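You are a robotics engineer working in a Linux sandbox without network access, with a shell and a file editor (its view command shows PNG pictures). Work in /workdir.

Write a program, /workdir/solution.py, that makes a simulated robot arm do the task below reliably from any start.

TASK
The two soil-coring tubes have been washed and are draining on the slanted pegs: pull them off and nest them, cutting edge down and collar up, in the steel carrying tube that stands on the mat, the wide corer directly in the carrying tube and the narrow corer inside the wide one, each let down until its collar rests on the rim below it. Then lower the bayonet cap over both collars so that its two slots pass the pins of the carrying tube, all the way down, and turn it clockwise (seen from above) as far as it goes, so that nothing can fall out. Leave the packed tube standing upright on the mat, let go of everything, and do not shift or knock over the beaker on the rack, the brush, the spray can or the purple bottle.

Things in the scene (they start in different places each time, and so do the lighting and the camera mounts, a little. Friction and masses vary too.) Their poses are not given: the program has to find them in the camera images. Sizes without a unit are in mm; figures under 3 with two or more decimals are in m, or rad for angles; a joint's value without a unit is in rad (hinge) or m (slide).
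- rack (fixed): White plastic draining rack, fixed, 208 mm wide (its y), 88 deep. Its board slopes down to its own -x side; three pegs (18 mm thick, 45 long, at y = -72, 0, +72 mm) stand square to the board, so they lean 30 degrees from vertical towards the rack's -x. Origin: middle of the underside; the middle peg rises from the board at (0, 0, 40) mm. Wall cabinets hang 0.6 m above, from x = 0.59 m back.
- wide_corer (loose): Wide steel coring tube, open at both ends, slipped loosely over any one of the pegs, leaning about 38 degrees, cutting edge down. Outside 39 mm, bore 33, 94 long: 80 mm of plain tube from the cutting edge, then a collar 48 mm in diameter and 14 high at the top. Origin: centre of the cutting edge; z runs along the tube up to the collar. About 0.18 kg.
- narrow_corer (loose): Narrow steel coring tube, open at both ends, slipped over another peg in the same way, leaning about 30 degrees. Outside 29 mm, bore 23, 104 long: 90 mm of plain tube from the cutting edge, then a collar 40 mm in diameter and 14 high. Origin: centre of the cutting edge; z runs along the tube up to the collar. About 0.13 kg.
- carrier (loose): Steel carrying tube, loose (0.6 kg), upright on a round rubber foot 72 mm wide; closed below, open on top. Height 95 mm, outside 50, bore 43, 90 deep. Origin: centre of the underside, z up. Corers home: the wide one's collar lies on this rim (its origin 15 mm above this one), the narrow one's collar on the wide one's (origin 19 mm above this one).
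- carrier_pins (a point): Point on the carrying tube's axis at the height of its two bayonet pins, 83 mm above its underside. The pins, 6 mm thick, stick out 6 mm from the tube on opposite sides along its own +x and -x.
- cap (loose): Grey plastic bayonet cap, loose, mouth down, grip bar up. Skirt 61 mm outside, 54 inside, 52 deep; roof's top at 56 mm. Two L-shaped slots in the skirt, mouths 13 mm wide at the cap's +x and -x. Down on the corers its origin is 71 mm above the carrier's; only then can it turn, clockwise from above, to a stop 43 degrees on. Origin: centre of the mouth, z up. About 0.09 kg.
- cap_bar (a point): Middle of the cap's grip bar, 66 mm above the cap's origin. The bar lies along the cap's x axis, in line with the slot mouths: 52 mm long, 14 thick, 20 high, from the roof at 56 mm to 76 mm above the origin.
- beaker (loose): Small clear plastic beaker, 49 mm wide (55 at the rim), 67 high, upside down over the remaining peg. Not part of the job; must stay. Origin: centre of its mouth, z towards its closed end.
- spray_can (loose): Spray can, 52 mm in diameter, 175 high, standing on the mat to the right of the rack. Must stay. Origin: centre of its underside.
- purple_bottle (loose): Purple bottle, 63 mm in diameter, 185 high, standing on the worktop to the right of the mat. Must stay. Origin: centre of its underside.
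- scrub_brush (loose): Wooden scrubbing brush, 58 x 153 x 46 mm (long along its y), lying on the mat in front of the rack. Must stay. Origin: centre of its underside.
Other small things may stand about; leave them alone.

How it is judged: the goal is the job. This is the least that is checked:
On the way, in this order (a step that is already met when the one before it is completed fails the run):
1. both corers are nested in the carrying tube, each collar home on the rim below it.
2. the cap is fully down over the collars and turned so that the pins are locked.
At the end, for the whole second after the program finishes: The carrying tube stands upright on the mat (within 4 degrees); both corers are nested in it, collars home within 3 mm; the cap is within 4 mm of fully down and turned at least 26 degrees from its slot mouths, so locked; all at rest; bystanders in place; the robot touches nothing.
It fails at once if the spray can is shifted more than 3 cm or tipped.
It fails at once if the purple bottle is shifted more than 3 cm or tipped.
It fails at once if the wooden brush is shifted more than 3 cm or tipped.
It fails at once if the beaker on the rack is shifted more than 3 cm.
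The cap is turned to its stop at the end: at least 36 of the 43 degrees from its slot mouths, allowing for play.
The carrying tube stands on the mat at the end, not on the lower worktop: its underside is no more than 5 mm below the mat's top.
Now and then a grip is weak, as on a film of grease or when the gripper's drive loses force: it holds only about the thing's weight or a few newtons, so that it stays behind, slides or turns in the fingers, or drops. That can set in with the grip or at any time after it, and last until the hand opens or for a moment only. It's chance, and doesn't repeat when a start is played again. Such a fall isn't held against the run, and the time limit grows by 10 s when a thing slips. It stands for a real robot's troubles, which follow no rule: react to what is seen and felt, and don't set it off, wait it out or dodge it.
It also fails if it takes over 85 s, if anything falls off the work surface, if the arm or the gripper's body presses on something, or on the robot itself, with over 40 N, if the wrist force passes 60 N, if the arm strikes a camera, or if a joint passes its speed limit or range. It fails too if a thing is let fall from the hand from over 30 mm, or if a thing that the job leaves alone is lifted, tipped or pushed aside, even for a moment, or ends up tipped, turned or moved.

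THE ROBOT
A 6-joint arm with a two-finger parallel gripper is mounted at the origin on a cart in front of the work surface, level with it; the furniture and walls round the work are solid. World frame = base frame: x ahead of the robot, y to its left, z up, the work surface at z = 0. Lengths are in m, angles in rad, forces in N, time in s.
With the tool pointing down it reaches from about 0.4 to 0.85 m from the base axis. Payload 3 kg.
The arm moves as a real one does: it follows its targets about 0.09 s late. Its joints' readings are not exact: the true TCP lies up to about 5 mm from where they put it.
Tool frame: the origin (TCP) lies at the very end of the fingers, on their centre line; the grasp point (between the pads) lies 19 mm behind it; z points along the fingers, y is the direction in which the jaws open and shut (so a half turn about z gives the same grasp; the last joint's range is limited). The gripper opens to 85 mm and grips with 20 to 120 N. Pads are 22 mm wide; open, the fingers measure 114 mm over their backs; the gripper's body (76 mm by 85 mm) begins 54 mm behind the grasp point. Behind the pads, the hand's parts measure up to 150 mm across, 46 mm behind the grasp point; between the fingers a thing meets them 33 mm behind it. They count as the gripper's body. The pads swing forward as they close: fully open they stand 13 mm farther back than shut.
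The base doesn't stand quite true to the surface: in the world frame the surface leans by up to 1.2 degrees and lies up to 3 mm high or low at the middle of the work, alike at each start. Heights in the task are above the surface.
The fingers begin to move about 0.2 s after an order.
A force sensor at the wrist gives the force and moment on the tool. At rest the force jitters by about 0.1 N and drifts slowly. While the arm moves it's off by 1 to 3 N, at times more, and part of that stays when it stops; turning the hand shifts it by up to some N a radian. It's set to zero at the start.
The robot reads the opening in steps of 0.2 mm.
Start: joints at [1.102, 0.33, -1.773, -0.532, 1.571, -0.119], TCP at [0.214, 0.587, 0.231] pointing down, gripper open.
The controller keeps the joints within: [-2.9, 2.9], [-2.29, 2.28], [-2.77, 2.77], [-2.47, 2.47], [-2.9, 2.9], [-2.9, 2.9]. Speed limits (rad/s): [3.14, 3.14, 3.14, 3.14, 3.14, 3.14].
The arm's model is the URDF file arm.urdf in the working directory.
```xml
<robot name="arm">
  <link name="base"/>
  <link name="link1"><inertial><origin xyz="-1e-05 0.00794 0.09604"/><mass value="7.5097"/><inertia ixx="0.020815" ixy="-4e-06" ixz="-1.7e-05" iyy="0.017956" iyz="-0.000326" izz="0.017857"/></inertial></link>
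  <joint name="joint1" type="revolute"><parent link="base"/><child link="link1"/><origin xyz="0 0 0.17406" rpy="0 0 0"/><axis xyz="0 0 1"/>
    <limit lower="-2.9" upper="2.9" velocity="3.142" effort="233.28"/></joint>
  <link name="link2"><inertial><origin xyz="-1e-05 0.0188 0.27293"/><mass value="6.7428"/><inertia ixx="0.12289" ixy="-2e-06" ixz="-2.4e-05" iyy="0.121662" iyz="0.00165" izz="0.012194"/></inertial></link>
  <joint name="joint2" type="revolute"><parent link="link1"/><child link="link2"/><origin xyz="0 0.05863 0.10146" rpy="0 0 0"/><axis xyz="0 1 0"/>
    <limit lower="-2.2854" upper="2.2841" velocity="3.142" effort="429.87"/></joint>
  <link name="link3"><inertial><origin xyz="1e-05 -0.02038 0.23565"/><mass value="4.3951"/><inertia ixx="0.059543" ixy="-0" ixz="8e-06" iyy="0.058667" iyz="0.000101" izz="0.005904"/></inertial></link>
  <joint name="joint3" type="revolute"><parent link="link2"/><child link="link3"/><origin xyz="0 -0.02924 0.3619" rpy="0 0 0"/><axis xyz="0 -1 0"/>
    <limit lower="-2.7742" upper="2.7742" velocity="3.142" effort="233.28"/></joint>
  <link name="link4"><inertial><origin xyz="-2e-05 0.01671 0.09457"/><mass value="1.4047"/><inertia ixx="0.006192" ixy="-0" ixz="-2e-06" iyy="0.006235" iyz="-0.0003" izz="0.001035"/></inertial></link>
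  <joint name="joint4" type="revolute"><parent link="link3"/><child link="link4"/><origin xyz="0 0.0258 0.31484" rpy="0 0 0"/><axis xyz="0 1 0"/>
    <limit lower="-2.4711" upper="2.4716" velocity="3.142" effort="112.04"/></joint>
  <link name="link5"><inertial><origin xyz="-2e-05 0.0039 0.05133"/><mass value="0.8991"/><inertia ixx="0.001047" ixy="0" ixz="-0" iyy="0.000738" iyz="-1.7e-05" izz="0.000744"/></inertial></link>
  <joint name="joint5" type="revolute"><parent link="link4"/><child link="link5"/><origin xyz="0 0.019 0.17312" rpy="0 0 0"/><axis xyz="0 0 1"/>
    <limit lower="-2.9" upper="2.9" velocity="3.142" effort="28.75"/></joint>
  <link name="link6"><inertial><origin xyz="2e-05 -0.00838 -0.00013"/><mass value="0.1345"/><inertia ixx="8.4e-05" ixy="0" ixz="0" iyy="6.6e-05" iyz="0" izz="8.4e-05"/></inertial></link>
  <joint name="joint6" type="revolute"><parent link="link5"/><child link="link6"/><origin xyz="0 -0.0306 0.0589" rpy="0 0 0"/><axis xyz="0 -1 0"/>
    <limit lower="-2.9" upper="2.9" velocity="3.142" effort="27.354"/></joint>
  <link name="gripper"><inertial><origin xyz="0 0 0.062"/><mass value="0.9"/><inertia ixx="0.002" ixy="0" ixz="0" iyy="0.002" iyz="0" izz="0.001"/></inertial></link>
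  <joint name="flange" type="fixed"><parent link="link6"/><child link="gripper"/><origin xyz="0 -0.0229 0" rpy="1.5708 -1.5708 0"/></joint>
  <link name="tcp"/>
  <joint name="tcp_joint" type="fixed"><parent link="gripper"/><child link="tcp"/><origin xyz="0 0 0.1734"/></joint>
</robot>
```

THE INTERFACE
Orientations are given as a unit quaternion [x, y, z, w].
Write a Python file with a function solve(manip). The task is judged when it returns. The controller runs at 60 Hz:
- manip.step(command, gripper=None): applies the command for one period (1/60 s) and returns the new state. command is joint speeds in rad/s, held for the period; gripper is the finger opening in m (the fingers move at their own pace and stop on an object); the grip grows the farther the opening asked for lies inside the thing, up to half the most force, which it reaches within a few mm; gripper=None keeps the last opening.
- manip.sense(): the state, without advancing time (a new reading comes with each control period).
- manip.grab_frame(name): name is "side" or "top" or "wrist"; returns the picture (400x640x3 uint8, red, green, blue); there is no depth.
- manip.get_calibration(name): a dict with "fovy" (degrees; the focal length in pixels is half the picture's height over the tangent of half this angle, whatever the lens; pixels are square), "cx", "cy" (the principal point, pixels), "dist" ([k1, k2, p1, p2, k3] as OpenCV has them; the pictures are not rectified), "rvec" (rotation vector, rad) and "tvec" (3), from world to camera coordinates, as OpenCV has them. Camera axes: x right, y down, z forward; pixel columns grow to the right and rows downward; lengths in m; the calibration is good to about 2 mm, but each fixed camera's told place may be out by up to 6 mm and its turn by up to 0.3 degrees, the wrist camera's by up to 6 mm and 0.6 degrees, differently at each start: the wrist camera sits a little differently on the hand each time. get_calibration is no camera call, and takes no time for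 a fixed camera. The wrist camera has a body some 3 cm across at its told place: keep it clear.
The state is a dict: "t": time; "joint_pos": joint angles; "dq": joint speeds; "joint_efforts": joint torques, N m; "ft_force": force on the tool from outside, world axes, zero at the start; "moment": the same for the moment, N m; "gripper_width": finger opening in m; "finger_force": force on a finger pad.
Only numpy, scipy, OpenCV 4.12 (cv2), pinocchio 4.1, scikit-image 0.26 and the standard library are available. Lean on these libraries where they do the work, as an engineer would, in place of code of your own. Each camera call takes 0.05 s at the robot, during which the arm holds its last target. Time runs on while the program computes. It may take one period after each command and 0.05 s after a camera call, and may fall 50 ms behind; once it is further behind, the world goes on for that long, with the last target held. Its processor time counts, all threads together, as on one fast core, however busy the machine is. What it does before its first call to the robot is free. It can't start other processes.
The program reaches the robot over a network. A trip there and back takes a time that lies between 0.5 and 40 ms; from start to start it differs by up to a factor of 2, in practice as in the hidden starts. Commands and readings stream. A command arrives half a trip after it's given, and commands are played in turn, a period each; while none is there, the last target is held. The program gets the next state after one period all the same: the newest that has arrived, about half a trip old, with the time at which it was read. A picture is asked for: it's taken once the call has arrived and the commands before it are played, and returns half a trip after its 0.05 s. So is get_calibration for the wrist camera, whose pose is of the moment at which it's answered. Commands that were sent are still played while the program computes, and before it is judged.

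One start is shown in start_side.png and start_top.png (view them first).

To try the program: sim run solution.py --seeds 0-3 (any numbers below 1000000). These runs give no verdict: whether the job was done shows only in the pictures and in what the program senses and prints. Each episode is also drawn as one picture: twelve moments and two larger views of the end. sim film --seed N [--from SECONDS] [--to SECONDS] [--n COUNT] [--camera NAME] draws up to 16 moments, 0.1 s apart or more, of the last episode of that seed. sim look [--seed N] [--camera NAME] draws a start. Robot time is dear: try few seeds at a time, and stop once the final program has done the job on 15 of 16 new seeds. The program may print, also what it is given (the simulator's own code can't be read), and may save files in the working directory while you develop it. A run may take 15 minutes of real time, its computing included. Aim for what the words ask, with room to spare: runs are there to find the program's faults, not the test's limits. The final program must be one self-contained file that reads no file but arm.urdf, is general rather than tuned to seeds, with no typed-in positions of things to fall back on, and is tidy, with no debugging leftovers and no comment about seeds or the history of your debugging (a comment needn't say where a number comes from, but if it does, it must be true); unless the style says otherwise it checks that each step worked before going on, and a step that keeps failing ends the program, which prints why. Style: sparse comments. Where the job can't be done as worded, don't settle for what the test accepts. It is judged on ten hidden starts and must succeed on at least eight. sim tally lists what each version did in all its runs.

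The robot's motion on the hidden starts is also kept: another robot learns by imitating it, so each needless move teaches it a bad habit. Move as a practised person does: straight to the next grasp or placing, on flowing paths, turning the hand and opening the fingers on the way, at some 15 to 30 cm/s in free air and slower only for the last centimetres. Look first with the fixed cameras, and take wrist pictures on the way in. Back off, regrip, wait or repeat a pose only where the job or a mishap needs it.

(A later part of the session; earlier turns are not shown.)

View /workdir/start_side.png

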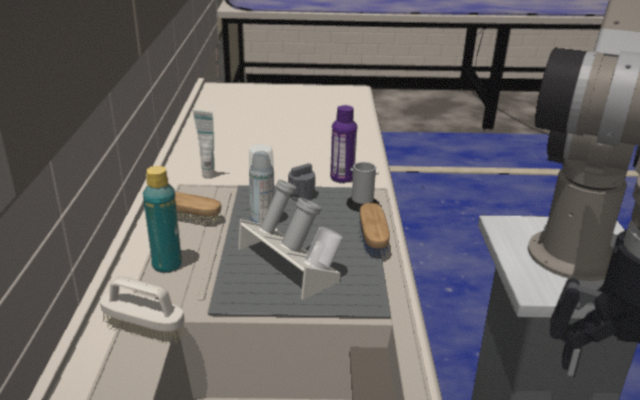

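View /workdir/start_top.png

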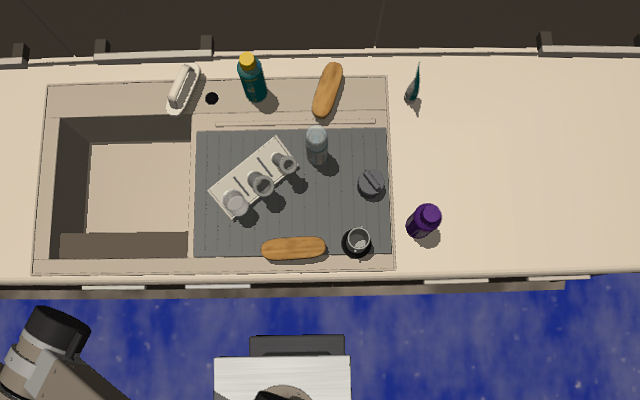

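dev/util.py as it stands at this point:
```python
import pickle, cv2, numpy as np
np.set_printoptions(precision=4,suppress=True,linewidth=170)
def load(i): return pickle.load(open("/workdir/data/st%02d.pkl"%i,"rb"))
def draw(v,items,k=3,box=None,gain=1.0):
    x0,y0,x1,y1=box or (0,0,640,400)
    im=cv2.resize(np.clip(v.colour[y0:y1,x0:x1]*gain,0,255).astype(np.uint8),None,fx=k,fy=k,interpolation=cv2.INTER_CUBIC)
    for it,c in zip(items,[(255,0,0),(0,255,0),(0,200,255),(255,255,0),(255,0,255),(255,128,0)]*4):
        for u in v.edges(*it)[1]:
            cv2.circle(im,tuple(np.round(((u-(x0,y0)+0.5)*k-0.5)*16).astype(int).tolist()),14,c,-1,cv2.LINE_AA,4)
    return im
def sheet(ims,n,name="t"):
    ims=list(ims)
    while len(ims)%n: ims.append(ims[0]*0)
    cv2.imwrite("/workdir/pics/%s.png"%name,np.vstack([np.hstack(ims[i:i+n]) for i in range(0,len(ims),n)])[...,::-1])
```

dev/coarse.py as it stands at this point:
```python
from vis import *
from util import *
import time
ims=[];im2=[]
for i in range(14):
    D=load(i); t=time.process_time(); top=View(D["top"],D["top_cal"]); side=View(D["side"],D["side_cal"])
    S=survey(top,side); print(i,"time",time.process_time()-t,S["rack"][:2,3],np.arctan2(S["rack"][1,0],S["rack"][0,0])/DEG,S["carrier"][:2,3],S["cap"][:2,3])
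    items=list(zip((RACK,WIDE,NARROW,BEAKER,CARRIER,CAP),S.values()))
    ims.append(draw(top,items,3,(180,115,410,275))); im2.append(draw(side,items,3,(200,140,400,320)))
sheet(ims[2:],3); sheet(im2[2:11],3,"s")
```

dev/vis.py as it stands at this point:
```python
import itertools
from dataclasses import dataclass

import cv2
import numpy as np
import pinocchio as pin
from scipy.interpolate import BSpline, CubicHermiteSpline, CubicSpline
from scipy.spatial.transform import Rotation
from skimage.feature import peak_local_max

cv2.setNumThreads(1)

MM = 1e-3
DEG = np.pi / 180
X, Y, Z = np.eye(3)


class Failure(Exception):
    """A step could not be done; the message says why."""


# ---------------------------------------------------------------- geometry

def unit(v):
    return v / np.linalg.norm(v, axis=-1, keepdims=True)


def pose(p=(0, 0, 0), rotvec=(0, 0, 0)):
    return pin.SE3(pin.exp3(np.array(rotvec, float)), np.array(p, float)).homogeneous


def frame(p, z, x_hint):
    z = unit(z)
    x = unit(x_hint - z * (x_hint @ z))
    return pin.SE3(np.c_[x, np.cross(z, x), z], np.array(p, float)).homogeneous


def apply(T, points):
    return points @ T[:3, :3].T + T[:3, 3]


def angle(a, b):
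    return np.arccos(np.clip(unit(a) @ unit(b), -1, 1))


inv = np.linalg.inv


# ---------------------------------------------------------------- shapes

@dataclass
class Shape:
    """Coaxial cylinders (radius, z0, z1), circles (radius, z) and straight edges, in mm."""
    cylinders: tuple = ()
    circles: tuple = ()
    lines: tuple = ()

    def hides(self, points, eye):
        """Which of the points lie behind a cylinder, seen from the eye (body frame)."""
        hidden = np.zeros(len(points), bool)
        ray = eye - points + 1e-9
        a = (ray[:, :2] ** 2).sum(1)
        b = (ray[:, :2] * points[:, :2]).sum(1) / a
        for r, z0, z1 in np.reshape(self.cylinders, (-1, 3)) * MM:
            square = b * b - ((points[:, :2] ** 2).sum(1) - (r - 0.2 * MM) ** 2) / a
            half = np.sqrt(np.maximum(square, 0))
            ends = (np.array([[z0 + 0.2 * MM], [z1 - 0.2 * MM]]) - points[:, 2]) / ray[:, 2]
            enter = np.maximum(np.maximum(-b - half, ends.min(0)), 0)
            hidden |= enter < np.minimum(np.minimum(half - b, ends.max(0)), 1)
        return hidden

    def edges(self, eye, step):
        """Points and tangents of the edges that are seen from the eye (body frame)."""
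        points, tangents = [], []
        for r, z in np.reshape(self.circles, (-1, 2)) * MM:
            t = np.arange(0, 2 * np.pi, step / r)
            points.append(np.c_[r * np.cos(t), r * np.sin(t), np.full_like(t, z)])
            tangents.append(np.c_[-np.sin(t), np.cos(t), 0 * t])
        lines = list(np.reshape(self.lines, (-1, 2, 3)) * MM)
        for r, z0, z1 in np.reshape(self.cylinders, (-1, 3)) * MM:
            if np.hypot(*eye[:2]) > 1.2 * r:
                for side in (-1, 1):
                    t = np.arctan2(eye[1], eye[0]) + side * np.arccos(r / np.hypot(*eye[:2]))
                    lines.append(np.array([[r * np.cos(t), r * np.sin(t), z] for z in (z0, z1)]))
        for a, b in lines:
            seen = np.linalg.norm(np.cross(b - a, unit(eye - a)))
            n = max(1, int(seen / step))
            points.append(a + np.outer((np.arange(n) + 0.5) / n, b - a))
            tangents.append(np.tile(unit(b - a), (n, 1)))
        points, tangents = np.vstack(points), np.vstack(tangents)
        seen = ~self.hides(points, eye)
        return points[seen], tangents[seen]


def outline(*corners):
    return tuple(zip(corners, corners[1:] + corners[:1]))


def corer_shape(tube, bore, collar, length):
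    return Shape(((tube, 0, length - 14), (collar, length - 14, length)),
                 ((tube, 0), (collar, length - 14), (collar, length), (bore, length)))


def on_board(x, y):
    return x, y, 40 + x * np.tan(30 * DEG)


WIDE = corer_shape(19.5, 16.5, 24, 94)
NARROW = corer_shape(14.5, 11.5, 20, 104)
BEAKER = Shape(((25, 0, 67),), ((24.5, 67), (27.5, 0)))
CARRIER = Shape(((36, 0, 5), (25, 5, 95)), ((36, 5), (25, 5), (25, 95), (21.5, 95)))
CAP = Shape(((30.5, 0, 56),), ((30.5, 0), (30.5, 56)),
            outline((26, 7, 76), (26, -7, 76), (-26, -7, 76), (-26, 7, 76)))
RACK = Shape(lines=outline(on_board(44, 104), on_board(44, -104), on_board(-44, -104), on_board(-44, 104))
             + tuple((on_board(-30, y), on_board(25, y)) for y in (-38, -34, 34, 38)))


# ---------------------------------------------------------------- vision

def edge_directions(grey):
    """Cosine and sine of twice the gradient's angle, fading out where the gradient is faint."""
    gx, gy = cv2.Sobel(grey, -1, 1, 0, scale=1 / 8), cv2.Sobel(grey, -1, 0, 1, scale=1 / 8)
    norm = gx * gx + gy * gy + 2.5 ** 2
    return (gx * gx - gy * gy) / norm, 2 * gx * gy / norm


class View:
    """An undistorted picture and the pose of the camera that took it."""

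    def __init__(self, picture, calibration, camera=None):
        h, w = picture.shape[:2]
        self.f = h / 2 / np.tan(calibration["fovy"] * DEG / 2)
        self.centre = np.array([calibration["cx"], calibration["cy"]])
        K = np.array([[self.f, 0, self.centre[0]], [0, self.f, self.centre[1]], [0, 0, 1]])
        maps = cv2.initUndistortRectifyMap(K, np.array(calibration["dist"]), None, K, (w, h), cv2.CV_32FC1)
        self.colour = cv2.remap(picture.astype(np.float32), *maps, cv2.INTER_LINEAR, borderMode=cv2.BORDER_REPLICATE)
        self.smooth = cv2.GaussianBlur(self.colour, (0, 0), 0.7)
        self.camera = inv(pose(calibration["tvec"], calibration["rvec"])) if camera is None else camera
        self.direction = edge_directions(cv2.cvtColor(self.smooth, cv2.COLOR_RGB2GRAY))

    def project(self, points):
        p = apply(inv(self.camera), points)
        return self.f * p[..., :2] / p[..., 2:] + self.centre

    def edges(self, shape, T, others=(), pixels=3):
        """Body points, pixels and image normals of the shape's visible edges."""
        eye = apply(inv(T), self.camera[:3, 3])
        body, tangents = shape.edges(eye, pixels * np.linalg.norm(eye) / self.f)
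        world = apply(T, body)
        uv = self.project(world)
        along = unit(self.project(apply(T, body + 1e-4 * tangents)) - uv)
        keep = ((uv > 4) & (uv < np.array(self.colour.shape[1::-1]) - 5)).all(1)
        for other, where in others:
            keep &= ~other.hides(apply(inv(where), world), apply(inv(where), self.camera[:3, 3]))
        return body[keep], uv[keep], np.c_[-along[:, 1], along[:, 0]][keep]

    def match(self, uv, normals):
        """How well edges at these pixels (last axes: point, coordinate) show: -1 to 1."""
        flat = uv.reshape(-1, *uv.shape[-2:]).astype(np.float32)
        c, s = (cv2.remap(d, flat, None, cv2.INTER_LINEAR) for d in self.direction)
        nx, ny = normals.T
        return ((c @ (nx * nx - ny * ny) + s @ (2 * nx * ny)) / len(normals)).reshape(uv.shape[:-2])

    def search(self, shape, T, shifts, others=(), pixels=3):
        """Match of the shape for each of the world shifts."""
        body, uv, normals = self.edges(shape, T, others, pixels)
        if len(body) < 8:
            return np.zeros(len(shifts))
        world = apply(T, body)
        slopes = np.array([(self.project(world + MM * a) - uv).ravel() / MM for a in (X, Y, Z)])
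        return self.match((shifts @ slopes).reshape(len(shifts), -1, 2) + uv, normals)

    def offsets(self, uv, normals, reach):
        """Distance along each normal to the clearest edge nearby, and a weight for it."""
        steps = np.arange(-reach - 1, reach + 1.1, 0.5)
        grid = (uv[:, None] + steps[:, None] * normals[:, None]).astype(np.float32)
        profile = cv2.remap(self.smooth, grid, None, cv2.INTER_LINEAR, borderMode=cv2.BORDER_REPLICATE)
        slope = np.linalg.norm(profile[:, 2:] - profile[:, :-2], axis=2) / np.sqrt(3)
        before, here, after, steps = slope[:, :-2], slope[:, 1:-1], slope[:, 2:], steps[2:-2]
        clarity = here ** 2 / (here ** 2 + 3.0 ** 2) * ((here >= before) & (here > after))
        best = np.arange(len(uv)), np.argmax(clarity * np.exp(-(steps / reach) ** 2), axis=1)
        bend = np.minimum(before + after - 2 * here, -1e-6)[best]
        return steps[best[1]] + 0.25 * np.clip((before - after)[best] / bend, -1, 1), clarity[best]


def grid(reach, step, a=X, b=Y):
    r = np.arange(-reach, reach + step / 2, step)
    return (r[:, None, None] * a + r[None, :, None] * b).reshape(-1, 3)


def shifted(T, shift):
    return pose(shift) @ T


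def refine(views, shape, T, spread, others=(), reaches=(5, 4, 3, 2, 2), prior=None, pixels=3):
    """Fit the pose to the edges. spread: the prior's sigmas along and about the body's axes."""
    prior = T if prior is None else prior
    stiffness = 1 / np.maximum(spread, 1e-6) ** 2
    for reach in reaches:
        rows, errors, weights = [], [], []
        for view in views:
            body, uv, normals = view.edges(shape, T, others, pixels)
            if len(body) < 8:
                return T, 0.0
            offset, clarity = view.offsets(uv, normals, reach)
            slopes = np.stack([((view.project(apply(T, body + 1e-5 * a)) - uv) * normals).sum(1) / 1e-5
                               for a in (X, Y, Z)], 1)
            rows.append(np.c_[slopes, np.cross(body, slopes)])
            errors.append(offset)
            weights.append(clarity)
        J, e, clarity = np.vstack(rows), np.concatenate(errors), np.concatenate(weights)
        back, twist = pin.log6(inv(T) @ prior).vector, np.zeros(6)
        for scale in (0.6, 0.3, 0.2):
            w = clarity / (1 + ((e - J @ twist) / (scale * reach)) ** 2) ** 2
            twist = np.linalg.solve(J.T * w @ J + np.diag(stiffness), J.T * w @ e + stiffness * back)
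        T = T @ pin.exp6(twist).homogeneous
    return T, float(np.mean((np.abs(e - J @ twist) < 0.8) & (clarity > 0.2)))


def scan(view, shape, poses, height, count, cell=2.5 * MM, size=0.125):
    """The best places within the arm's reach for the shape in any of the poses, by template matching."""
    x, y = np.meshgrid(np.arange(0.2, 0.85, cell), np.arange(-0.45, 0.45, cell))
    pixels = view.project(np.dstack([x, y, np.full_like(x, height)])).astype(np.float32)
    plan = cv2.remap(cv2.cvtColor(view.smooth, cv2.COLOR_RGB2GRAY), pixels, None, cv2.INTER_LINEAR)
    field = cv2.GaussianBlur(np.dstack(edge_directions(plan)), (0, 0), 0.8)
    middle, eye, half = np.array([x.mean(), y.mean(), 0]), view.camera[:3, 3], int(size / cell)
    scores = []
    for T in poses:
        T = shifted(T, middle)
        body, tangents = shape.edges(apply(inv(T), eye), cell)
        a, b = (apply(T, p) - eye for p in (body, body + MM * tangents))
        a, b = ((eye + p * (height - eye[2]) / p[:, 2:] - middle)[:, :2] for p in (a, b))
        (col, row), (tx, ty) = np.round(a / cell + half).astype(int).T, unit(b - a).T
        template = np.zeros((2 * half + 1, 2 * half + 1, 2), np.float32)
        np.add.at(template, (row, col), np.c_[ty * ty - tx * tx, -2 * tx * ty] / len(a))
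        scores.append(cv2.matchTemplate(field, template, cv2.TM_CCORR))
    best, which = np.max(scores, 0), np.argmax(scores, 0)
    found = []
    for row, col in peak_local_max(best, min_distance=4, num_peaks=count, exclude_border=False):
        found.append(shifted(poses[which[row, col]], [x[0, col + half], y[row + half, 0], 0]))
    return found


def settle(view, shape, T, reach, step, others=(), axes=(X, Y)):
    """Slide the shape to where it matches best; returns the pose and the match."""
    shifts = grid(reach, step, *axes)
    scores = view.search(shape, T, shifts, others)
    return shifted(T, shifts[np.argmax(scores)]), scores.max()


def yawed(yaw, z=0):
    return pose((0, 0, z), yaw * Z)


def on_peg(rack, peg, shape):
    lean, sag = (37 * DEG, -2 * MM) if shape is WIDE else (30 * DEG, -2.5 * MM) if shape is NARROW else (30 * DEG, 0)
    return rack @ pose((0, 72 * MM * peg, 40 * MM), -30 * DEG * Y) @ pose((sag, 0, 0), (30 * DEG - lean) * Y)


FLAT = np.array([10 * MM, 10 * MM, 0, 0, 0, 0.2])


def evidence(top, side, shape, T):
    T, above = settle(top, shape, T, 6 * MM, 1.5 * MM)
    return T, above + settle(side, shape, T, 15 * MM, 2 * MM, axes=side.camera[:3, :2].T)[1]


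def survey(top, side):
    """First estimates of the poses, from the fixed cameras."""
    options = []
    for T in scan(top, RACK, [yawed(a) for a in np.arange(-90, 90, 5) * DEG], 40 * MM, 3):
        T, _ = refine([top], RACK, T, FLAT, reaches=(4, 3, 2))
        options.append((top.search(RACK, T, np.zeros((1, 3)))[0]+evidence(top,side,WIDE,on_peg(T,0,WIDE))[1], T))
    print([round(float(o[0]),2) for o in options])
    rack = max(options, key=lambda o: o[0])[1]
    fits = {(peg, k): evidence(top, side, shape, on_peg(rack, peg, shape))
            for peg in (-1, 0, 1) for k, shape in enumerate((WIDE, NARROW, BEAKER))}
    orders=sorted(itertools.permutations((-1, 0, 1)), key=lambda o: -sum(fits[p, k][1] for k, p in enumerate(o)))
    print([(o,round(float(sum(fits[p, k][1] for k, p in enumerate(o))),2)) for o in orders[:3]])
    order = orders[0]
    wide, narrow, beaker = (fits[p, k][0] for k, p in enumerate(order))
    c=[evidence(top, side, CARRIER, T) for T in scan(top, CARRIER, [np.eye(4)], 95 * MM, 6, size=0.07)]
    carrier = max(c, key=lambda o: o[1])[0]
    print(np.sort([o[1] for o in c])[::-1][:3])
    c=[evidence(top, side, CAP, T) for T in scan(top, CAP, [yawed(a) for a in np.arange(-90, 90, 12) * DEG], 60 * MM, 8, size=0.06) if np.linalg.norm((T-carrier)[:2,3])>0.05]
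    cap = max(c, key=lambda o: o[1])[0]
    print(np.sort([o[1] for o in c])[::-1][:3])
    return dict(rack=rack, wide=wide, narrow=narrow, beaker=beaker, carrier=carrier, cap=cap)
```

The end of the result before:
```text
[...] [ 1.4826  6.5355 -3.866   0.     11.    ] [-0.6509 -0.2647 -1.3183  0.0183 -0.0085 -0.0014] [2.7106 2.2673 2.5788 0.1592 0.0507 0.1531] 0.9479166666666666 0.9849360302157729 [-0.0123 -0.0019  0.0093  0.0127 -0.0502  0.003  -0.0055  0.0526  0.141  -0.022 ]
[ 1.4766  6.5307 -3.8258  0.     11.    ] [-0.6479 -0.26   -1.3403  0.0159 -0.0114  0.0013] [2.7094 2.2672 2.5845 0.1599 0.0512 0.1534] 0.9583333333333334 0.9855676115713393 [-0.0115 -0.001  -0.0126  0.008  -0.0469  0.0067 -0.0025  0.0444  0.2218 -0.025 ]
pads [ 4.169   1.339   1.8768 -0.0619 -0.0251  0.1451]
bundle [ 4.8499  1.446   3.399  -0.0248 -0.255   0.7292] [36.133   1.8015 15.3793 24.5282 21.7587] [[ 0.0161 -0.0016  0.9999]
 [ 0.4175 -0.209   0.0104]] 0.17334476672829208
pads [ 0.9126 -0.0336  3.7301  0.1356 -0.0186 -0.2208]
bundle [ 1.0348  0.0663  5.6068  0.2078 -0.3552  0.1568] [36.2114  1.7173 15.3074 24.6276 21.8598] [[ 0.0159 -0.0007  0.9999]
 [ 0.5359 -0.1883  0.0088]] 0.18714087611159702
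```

```bash
cd /workdir/dev; python - <<'E'
s=open("vis.py").read()
s=s[:s.index("def survey")]
s=s.replace("CARRIER = Shape(((36, 0, 5), (25, 5, 95)), ((36, 5), (25, 5), (25, 95), (21.5, 95)))","CARRIER = Shape(((36, 0, 2), (25, 15, 95)), ((36.1, 2), (25, 15), (24.6, 95), (21.8, 95)))\nCAN = Shape(((26, 0, 175),), ((26, 0), (26, 125), (25, 175)))\nBOTTLE = Shape(((31.5, 0, 140), (19, 140, 185)), ((31.5, 0), (31.5, 135), (19, 185)))")
s+='''
def best(options):
    return max(options, key=lambda option: option[1])


def on_rack(top, side, rack):
    """The likeliest order of the three things on the pegs: their poses and the summed match."""
    fits = [{peg: evidence(top, side, shape, on_peg(rack, peg, shape)) for peg in (-1, 0, 1)}
            for shape in (WIDE, NARROW, BEAKER)]
    orders = [[fit[peg] for fit, peg in zip(fits, order)] for order in itertools.permutations((-1, 0, 1))]
    print(np.sort([sum(f[1] for f in o) for o in orders])[::-1][:2])
    return best([([rack] + [f[0] for f in order], sum(f[1] for f in order)) for order in orders])


def survey(top, side):
    """First estimates of the poses, from the fixed cameras."""
    racks = [refine([top], RACK, T, FLAT, reaches=(4, 3, 2))[0]
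             for T in scan(top, RACK, [yawed(a) for a in np.arange(-90, 90, 5) * DEG], 40 * MM, 4)]
    r=[on_rack(top, side, T) for T in racks]
    poses, match = best(r)
    found = dict(zip(("rack", "wide", "narrow", "beaker"), poses))
    for name, shape, height, yaws in (("carrier", CARRIER, 95, [0]), ("bottle", BOTTLE, 160, [0]),
                                      ("can", CAN, 150, [0]), ("cap", CAP, 60, range(-90, 90, 12))):
        places = scan(top, shape, [yawed(a * DEG) for a in yaws], height * MM, 12, size=0.07)
        free = [T for T in places if all(np.linalg.norm((T - F)[:2, 3]) > 50 * MM for F in found.values())]
        c=[evidence(top, side, shape, T) for T in free]
        found[name], match = best(c)
        print(name,np.sort([o[1] for o in c])[::-1][:2],end=" ")
    return found
'''
open("vis.py","w").write(s)
E
cat > coarse.py <<'E'
from vis import *
from util import *
import time
ims=[];im2=[];zs=[]
for i in range(40):
    D=load(i); t=time.process_time(); top=View(D["top"],D["top_cal"]); side=View(D["side"],D["side_cal"])
    S=survey(top,side); print("\n",i,"time %.2f"%(time.process_time()-t),S["rack"][:2,3],"%.0f"%(np.arctan2(S["rack"][1,0],S["rack"][0,0])/DEG),*[S[k][:2,3] for k in ("carrier","cap","bottle","can")])
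    Ts=settle(side,CARRIER,S["carrier"],20*MM,1*MM,axes=(X,Z))[0]; zs.append((Ts-S["carrier"])[:3,3])
    items=list(zip((RACK,WIDE,NARROW,BEAKER,CARRIER,BOTTLE,CAN,CAP),S.values()))
    ims.append(draw(top,items,1.5,(180,105,460,275))); im2.append(draw(side,items,3,(200,90,400,320)))
print(np.median(zs,0),np.std(zs,0))
sheet(ims,5); sheet(im2[2:5],3,"s")
E
python coarse.py
```

View /workdir/pics/t.png

View /workdir/pics/s.png

```text
[3.5426 2.9183]
[2.7249 2.4156]
[2.5883 2.4736]
[1.5256 1.3076]
carrier [1.4746 0.8459] bottle [1.4269 0.5841] can [0.6687 0.6103] cap [1.2389 0.7059] 
 0 time 0.40 [0.5451 0.1107] 56 [ 0.526 -0.209] [ 0.41   -0.1935] [ 0.4765 -0.326 ] [0.751  0.0555]
[3.306  2.9239]
[2.5867 2.1612]
[2.529  2.3638]
[0.8057 0.7384]
carrier [1.3259 0.8887] bottle [1.2545 0.7   ] can [0.8099 0.5827] cap [0.784  0.4988] 
 1 time 0.57 [0.5593 0.0679] 35 [ 0.4125 -0.174 ] [ 0.7485 -0.1105] [ 0.521  -0.3235] [ 0.5165 -0.219 ]
[3.1732 3.0485]
[2.6217 2.2963]
[2.4    2.2517]
[0.8043 0.6738]
carrier [1.283  0.9821] bottle [1.3206 0.6001] can [0.9719 0.7284] cap [1.1813 0.626 ] 
 2 time 0.64 [0.5421 0.0713] 36 [ 0.419 -0.186] [ 0.541 -0.22 ] [ 0.524 -0.331] [ 0.649 -0.099]
[3.3333 3.0065]
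[2.3247 2.2684]
[0.6557 0.6522]
[2.5041 2.2591]
carrier [1.3385 0.8686] bottle [1.4519 0.7359] can [1.0746 1.0456] cap [1.3935 0.6726] 
 3 time 0.55 [0.5273 0.0608] 48 [ 0.535  -0.2405] [ 0.428 -0.218] [ 0.53  -0.342] [ 0.626 -0.096]
[3.4986 3.0703]
[2.5592 2.5368]
[2.4364 2.2361]
[0.8781 0.8157]
carrier [1.5224 0.9965] bottle [1.4338 0.7338] can [1.1494 0.6018] cap [1.3556 0.7792] 
 4 time 0.37 [0.5623 0.095 ] 41 [ 0.4215 -0.2065] [ 0.529 -0.198] [ 0.537 -0.326] [ 0.6185 -0.095 ]
[3.2587 2.8494]
[2.4622 2.1629]
[2.3162 2.2207]
[1.0071 0.9916]
carrier [1.391  0.8992] bottle [1.4415 0.548 ] can [0.6741 0.647 ] cap [0.7798 0.7048] 
 5 time 0.56 [0.5639 0.0809] 36 [ 0.5335 -0.184 ] [ 0.737 -0.108] [ 0.5425 -0.3295] [ 0.3985 -0.1615]
[3.4072 2.9067]
[2.482  2.3196]
[2.5352 2.3692]
[0.8658 0.7468]
carrier [1.4038 0.8235] bottle [0.6483 0.635 ] can [1.1404 0.7017] cap [0.6829 0.6801] 
 6 time 0.56 [0.5507 0.0694] 43 [ 0.4225 -0.183 ] [ 0.7405 -0.109 ] [ 0.537 -0.196] [ 0.5345 -0.3315]
[3.4673 3.0786]
[2.4136 2.0882]
[2.5931 2.488 ]
[0.9499 0.927 ]
carrier [1.3976 0.8286] bottle [1.5236 0.8128] can [0.9887 0.9108] cap [1.1961 0.7378] 
 7 time 0.57 [0.556  0.1023] 40 [ 0.4175 -0.1955] [ 0.5435 -0.168 ] [ 0.546  -0.3285] [ 0.6265 -0.104 ]
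[3.1741 2.8696]
[2.5586 2.379 ]
[2.5183 2.4951]
[0.508  0.4982]
carrier [1.3963 1.0585] bottle [0.7353 0.7235] can [1.1545 0.8348] cap [1.198  0.7672] 
 8 time 0.67 [0.5749 0.0694] 52 [ 0.5415 -0.1815] [ 0.4295 -0.1795] [0.533 0.029] [ 0.5125 -0.319 ]
[3.3951 2.9292]
[2.5079 2.3327]
[2.578  2.3722]
[0.9035 0.9031]
carrier [1.2799 0.8886] bottle [1.5057 0.6873] can [1.0553 0.7793] cap [1.4049 0.7542] 
 9 time 0.67 [0.5398 0.104 ] 52 [ 0.54   -0.1915] [ 0.424 -0.206] [ 0.4925 -0.331 ] [ 0.628 -0.106]
[3.0715 2.724 ]
[2.6207 2.3001]
[2.211  2.0144]
[1.622  1.6063]
carrier [1.4864 0.8528] bottle [1.3604 0.6222] can [0.7934 0.7636] cap [0.6077 0.5276] 
 10 time 0.56 [0.5711 0.0653] 38 [ 0.4235 -0.223 ] [ 0.7485 -0.094 ] [ 0.511  -0.3295] [ 0.5235 -0.2055]
[2.9633 2.8284]
[2.356  2.0078]
[2.0726 2.0244]
[0.4181 0.343 ]
carrier [1.3096 0.7806] bottle [0.6502 0.4787] can [1.1208 0.6445] cap [0.7967 0.5034] 
 11 time 0.57 [0.5216 0.0799] 35 [ 0.542  -0.2215] [ 0.408  -0.1985] [ 0.622  -0.0935] [ 0.527 -0.334]
[3.4518 2.9703]
[2.5697 2.4286]
[2.3722 1.9745]
[1.0298 1.0162]
carrier [1.4978 0.8975] bottle [1.4091 0.7365] can [0.9051 0.7446] cap [0.6834 0.6046] 
 12 time 0.54 [0.5367 0.1077] 38 [ 0.4125 -0.199 ] [0.7835 0.0665] [ 0.539  -0.3285] [ 0.54   -0.2185]
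[3.5272 2.9918]
[2.7164 2.5478]
[2.6442 2.1904]
[1.4453 1.3449]
carrier [1.5025 0.6982] bottle [0.6965 0.6094] can [1.0818 0.7774] cap [1.209  0.7177] 
 13 time 0.55 [0.5713 0.1016] 40 [ 0.541  -0.2165] [ 0.4215 -0.195 ] [0.7835 0.0545] [ 0.5135 -0.3205]
[3.3758 2.8738]
[2.4018 2.2359]
[2.6857 2.0389]
[0.7449 0.6689]
carrier [1.2524 0.714 ] bottle [1.3985 0.7479] can [0.9782 0.7179] cap [1.2525 0.7062] 
 14 time 0.54 [0.5562 0.1013] 35 [ 0.5385 -0.165 ] [ 0.4055 -0.1715] [ 0.5095 -0.3285] [ 0.632 -0.09 ]
[3.4142 3.2711]
[2.7363 2.4105]
[2.568  2.1596]
[0.4344 0.4273]
carrier [1.2976 0.9564] bottle [1.5241 0.7358] can [0.7755 0.7658] cap [1.2466 0.6747] 
 15 time 0.63 [0.521  0.0817] 41 [ 0.546 -0.166] [ 0.4085 -0.172 ] [ 0.4735 -0.328 ] [ 0.6235 -0.0885]
[2.9486 2.5314]
[2.4204 2.2599]
[2.3956 1.9518]
[1.434  1.3707]
carrier [1.351  0.7487] bottle [1.5149 0.7344] can [0.7843 0.7157] cap [1.0919 0.713 ] 
 16 time 0.64 [0.5456 0.0848] 40 [ 0.5375 -0.205 ] [ 0.4075 -0.1815] [ 0.4755 -0.3335] [ 0.6365 -0.0875]
[3.5416 3.0564]
[2.4289 2.3811]
[2.6963 2.5461]
[0.7727 0.6428]
carrier [1.4958 0.7577] bottle [1.3861 0.6686] can [1.0985 0.918 ] cap [1.3065 0.7986] 
 17 time 0.55 [0.5521 0.0699] 49 [ 0.535  -0.1725] [ 0.4185 -0.1965] [ 0.525 -0.326] [ 0.63   -0.0975]
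[3.5067 3.0894]
[2.835 2.374]
[2.4006 2.391 ]
[0.7454 0.7169]
carrier [1.3905 0.7578] bottle [0.7047 0.5524] can [1.1314 0.6062] cap [0.7482 0.6868] 
 18 time 0.65 [0.52   0.0936] 49 [ 0.5315 -0.1765] [0.7835 0.05  ] [ 0.414 -0.161] [ 0.5295 -0.3305]
[3.1047 2.68  ]
[2.5799 2.1826]
[0.7153 0.6929]
[0.7451 0.719 ]
carrier [1.4558 0.7191] bottle [1.3439 0.6514] can [0.8764 0.6233] cap [1.1523 1.0594] 
 19 time 0.54 [0.5678 0.0929] 36 [ 0.4235 -0.214 ] [ 0.543 -0.198] [ 0.4985 -0.328 ] [0.7795 0.0575]
[3.2558 2.8296]
[2.4136 2.3015]
[2.4088 2.2054]
[0.7953 0.6799]
carrier [1.3259 0.6929] bottle [1.3669 0.6645] can [0.7954 0.6774] cap [0.7218 0.5271] 
 20 time 0.55 [0.5398 0.0784] 56 [ 0.54   -0.2275] [ 0.7385 -0.1065] [ 0.5485 -0.333 ] [ 0.3985 -0.224 ]
[3.3099 2.8436]
[2.4872 2.4516]
[2.7158 2.0896]
[0.8308 0.7911]
carrier [1.5819 1.2622] bottle [1.4696 0.6243] can [0.895  0.6385] cap [1.3445 1.013 ] 
 21 time 0.55 [0.5644 0.1092] 35 [ 0.541  -0.2265] [ 0.4275 -0.2025] [ 0.4815 -0.3155] [ 0.631 -0.095]
[3.3434 2.9875]
[2.6039 2.2274]
[1.0223 1.0078]
[2.5609 2.457 ]
carrier [1.3568 1.0297] bottle [1.5098 0.7016] can [1.0461 0.776 ] cap [1.2678 0.6801] 
 22 time 0.55 [0.5316 0.0952] 42 [ 0.5275 -0.209 ] [ 0.416 -0.181] [ 0.4595 -0.3245] [ 0.6285 -0.083 ]
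[3.421  2.8487]
[2.5061 2.2095]
[2.6132 2.5323]
[0.9815 0.9587]
carrier [1.1241 0.8063] bottle [0.6676 0.4804] can [1.2156 0.7393] cap [0.8594 0.7449] 
 23 time 0.55 [0.5345 0.0721] 46 [ 0.5215 -0.2265] [ 0.4045 -0.181 ] [ 0.626 -0.099] [ 0.477 -0.324]
[3.4782 3.0565]
[2.7109 2.4974]
[2.8322 2.4026]
[0.5377 0.5119]
carrier [1.409  0.8289] bottle [0.7099 0.5717] can [1.2689 0.6178] cap [1.3163 0.7616] 
 24 time 0.57 [0.5335 0.0827] 46 [ 0.525  -0.1815] [ 0.4095 -0.2265] [ 0.6195 -0.0915] [ 0.452  -0.3195]
[3.1709 2.6914]
[2.4198 2.2087]
[2.6206 2.1645]
[0.705  0.6011]
carrier [1.4573 0.8677] bottle [0.6617 0.6146] can [1.1564 0.8007] cap [1.1556 0.7424] 
 25 time 0.57 [0.5599 0.0637] 43 [ 0.416  -0.2305] [ 0.52   -0.2225] [ 0.6225 -0.0865] [ 0.465 -0.326]
[3.5165 2.9645]
[2.7462 2.5475]
[2.7102 2.3407]
[0.7423 0.7285]
carrier [1.5069 0.7685] bottle [0.8049 0.7175] can [1.2438 1.0444] cap [1.1584 0.763 ] 
 26 time 0.56 [0.5606 0.068 ] 42 [ 0.415  -0.2115] [ 0.551 -0.206] [0.7835 0.0535] [ 0.5405 -0.3215]
[3.535  3.0403]
[2.6244 2.4195]
[2.7471 2.358 ]
[1.3044 1.2538]
carrier [1.3733 0.9189] bottle [0.6812 0.664 ] can [1.2592 0.9972] cap [1.2655 0.7265] 
 27 time 0.57 [0.5482 0.0717] 42 [ 0.5325 -0.22  ] [ 0.4205 -0.173 ] [ 0.5435 -0.0175] [ 0.49  -0.328]
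[3.312  2.9683]
[2.4896 2.0324]
[2.5842 2.3779]
[0.9088 0.8835]
carrier [1.5468 0.9179] bottle [1.3906 0.7996] can [1.0897 0.81  ] cap [1.2828 0.6616] 
 28 time 0.56 [0.5433 0.0971] 36 [ 0.425  -0.2265] [ 0.545 -0.187] [ 0.509  -0.3215] [ 0.6185 -0.0845]
[3.4189 2.9854]
[2.5654 2.1324]
[2.5843 2.4424]
[0.8297 0.7331]
carrier [1.3128 0.8161] bottle [0.8647 0.6444] can [1.1401 0.9339] cap [0.7267 0.7218] 
 29 time 0.39 [0.5273 0.0717] 44 [ 0.529  -0.1835] [ 0.7345 -0.11  ] [ 0.3975 -0.2175] [ 0.487 -0.333]
[3.0395 2.8439]
[1.3645 1.3155]
[1.3563 1.1499]
[2.2062 1.9143]
carrier [1.4256 0.7815] bottle [0.6525 0.5933] can [0.6913 0.5905] cap [1.0934 0.9075] 
 30 time 0.67 [0.5255 0.0511] 43 [ 0.414  -0.1955] [ 0.5325 -0.21  ] [0.751 0.053] [ 0.4315 -0.3025]
[3.7778 3.164 ]
[2.7786 2.5038]
[3.021  2.6103]
[0.4495 0.4476]
carrier [1.3458 0.8638] bottle [1.4735 0.6928] can [0.8695 0.7564] cap [0.8096 0.7711] 
 31 time 0.56 [0.541  0.0608] 49 [ 0.4075 -0.182 ] [ 0.7485 -0.1115] [ 0.504 -0.328] [ 0.5185 -0.1685]
[3.35   3.1705]
[2.5566 2.3955]
[2.9224 2.4505]
[1.5642 1.4989]
carrier [1.4325 0.9175] bottle [1.416  0.7246] can [0.9452 0.6406] cap [1.0045 0.7434] 
 32 time 0.65 [0.563  0.0782] 54 [ 0.4135 -0.1925] [ 0.552  -0.1995] [ 0.5375 -0.327 ] [ 0.63  -0.088]
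[3.2763 2.7823]
[2.4365 2.1884]
[1.5814 1.4705]
[2.6677 2.1066]
carrier [1.3847 0.9145] bottle [1.403  0.7307] can [1.1522 0.7843] cap [1.2953 0.7931] 
 33 time 0.57 [0.5494 0.0799] 41 [ 0.5475 -0.2275] [ 0.4115 -0.2005] [ 0.506 -0.336] [ 0.6335 -0.0945]
[3.3206 2.8282]
[2.3789 2.3605]
[2.6214 2.2819]
[0.7636 0.7136]
carrier [1.357  0.9313] bottle [1.3812 0.5047] can [0.7152 0.6404] cap [1.4127 0.5467] 
 34 time 0.56 [0.5635 0.0908] 50 [ 0.425 -0.219] [ 0.534 -0.21 ] [ 0.4595 -0.3235] [ 0.71   -0.1025]
[3.4905 2.8615]
[2.5592 2.3958]
[2.7681 2.5763]
[0.6082 0.6062]
carrier [1.5271 0.675 ] bottle [1.4951 0.6997] can [0.975  0.9194] cap [1.132  0.7437] 
 35 time 0.57 [0.5757 0.0585] 45 [ 0.421 -0.225] [ 0.535  -0.1785] [ 0.4725 -0.326 ] [ 0.6385 -0.093 ]
[3.5004 3.0907]
[2.497  2.4176]
[2.7289 2.4827]
[0.7751 0.6197]
carrier [1.5084 0.8887] bottle [1.4902 0.775 ] can [1.0689 0.6064] cap [1.2963 0.7474] 
 36 time 0.56 [0.5423 0.0681] 50 [ 0.4035 -0.2115] [ 0.53   -0.1705] [ 0.471  -0.3245] [ 0.6395 -0.087 ]
[2.9055 2.7358]
[2.4147 2.1736]
[2.1806 1.8575]
[0.9448 0.882 ]
carrier [1.2623 0.7744] bottle [1.446  0.5773] can [0.6233 0.5732] cap [0.9465 0.6812] 
 37 time 0.57 [0.5603 0.0841] 37 [ 0.411 -0.212] [ 0.5425 -0.185 ] [ 0.476 -0.332] [0.757  0.0425]
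[3.357  3.0428]
[2.6744 2.3539]
[2.344  1.8578]
[0.8612 0.7819]
carrier [1.2537 0.8736] bottle [1.3954 0.6096] can [0.6956 0.6053] cap [0.549  0.4192] 
 38 time 0.55 [0.5461 0.1109] 36 [ 0.5465 -0.1625] [ 0.637 -0.08 ] [ 0.554 -0.323] [ 0.409 -0.173]
[3.4121 2.7968]
[2.2957 2.2775]
[2.2713 2.0713]
[1.4474 1.361 ]
carrier [1.4642 0.8943] bottle [0.4977 0.4712] can [1.1987 0.3249] cap [0.8334 0.7652] 
 39 time 0.65 [0.5285 0.0714] 48 [ 0.416  -0.1965] [ 0.54  -0.227] [0.741 0.049] [ 0.536  -0.3315]
[0.001 0.    0.008] [0.0065 0.     0.0053]
```

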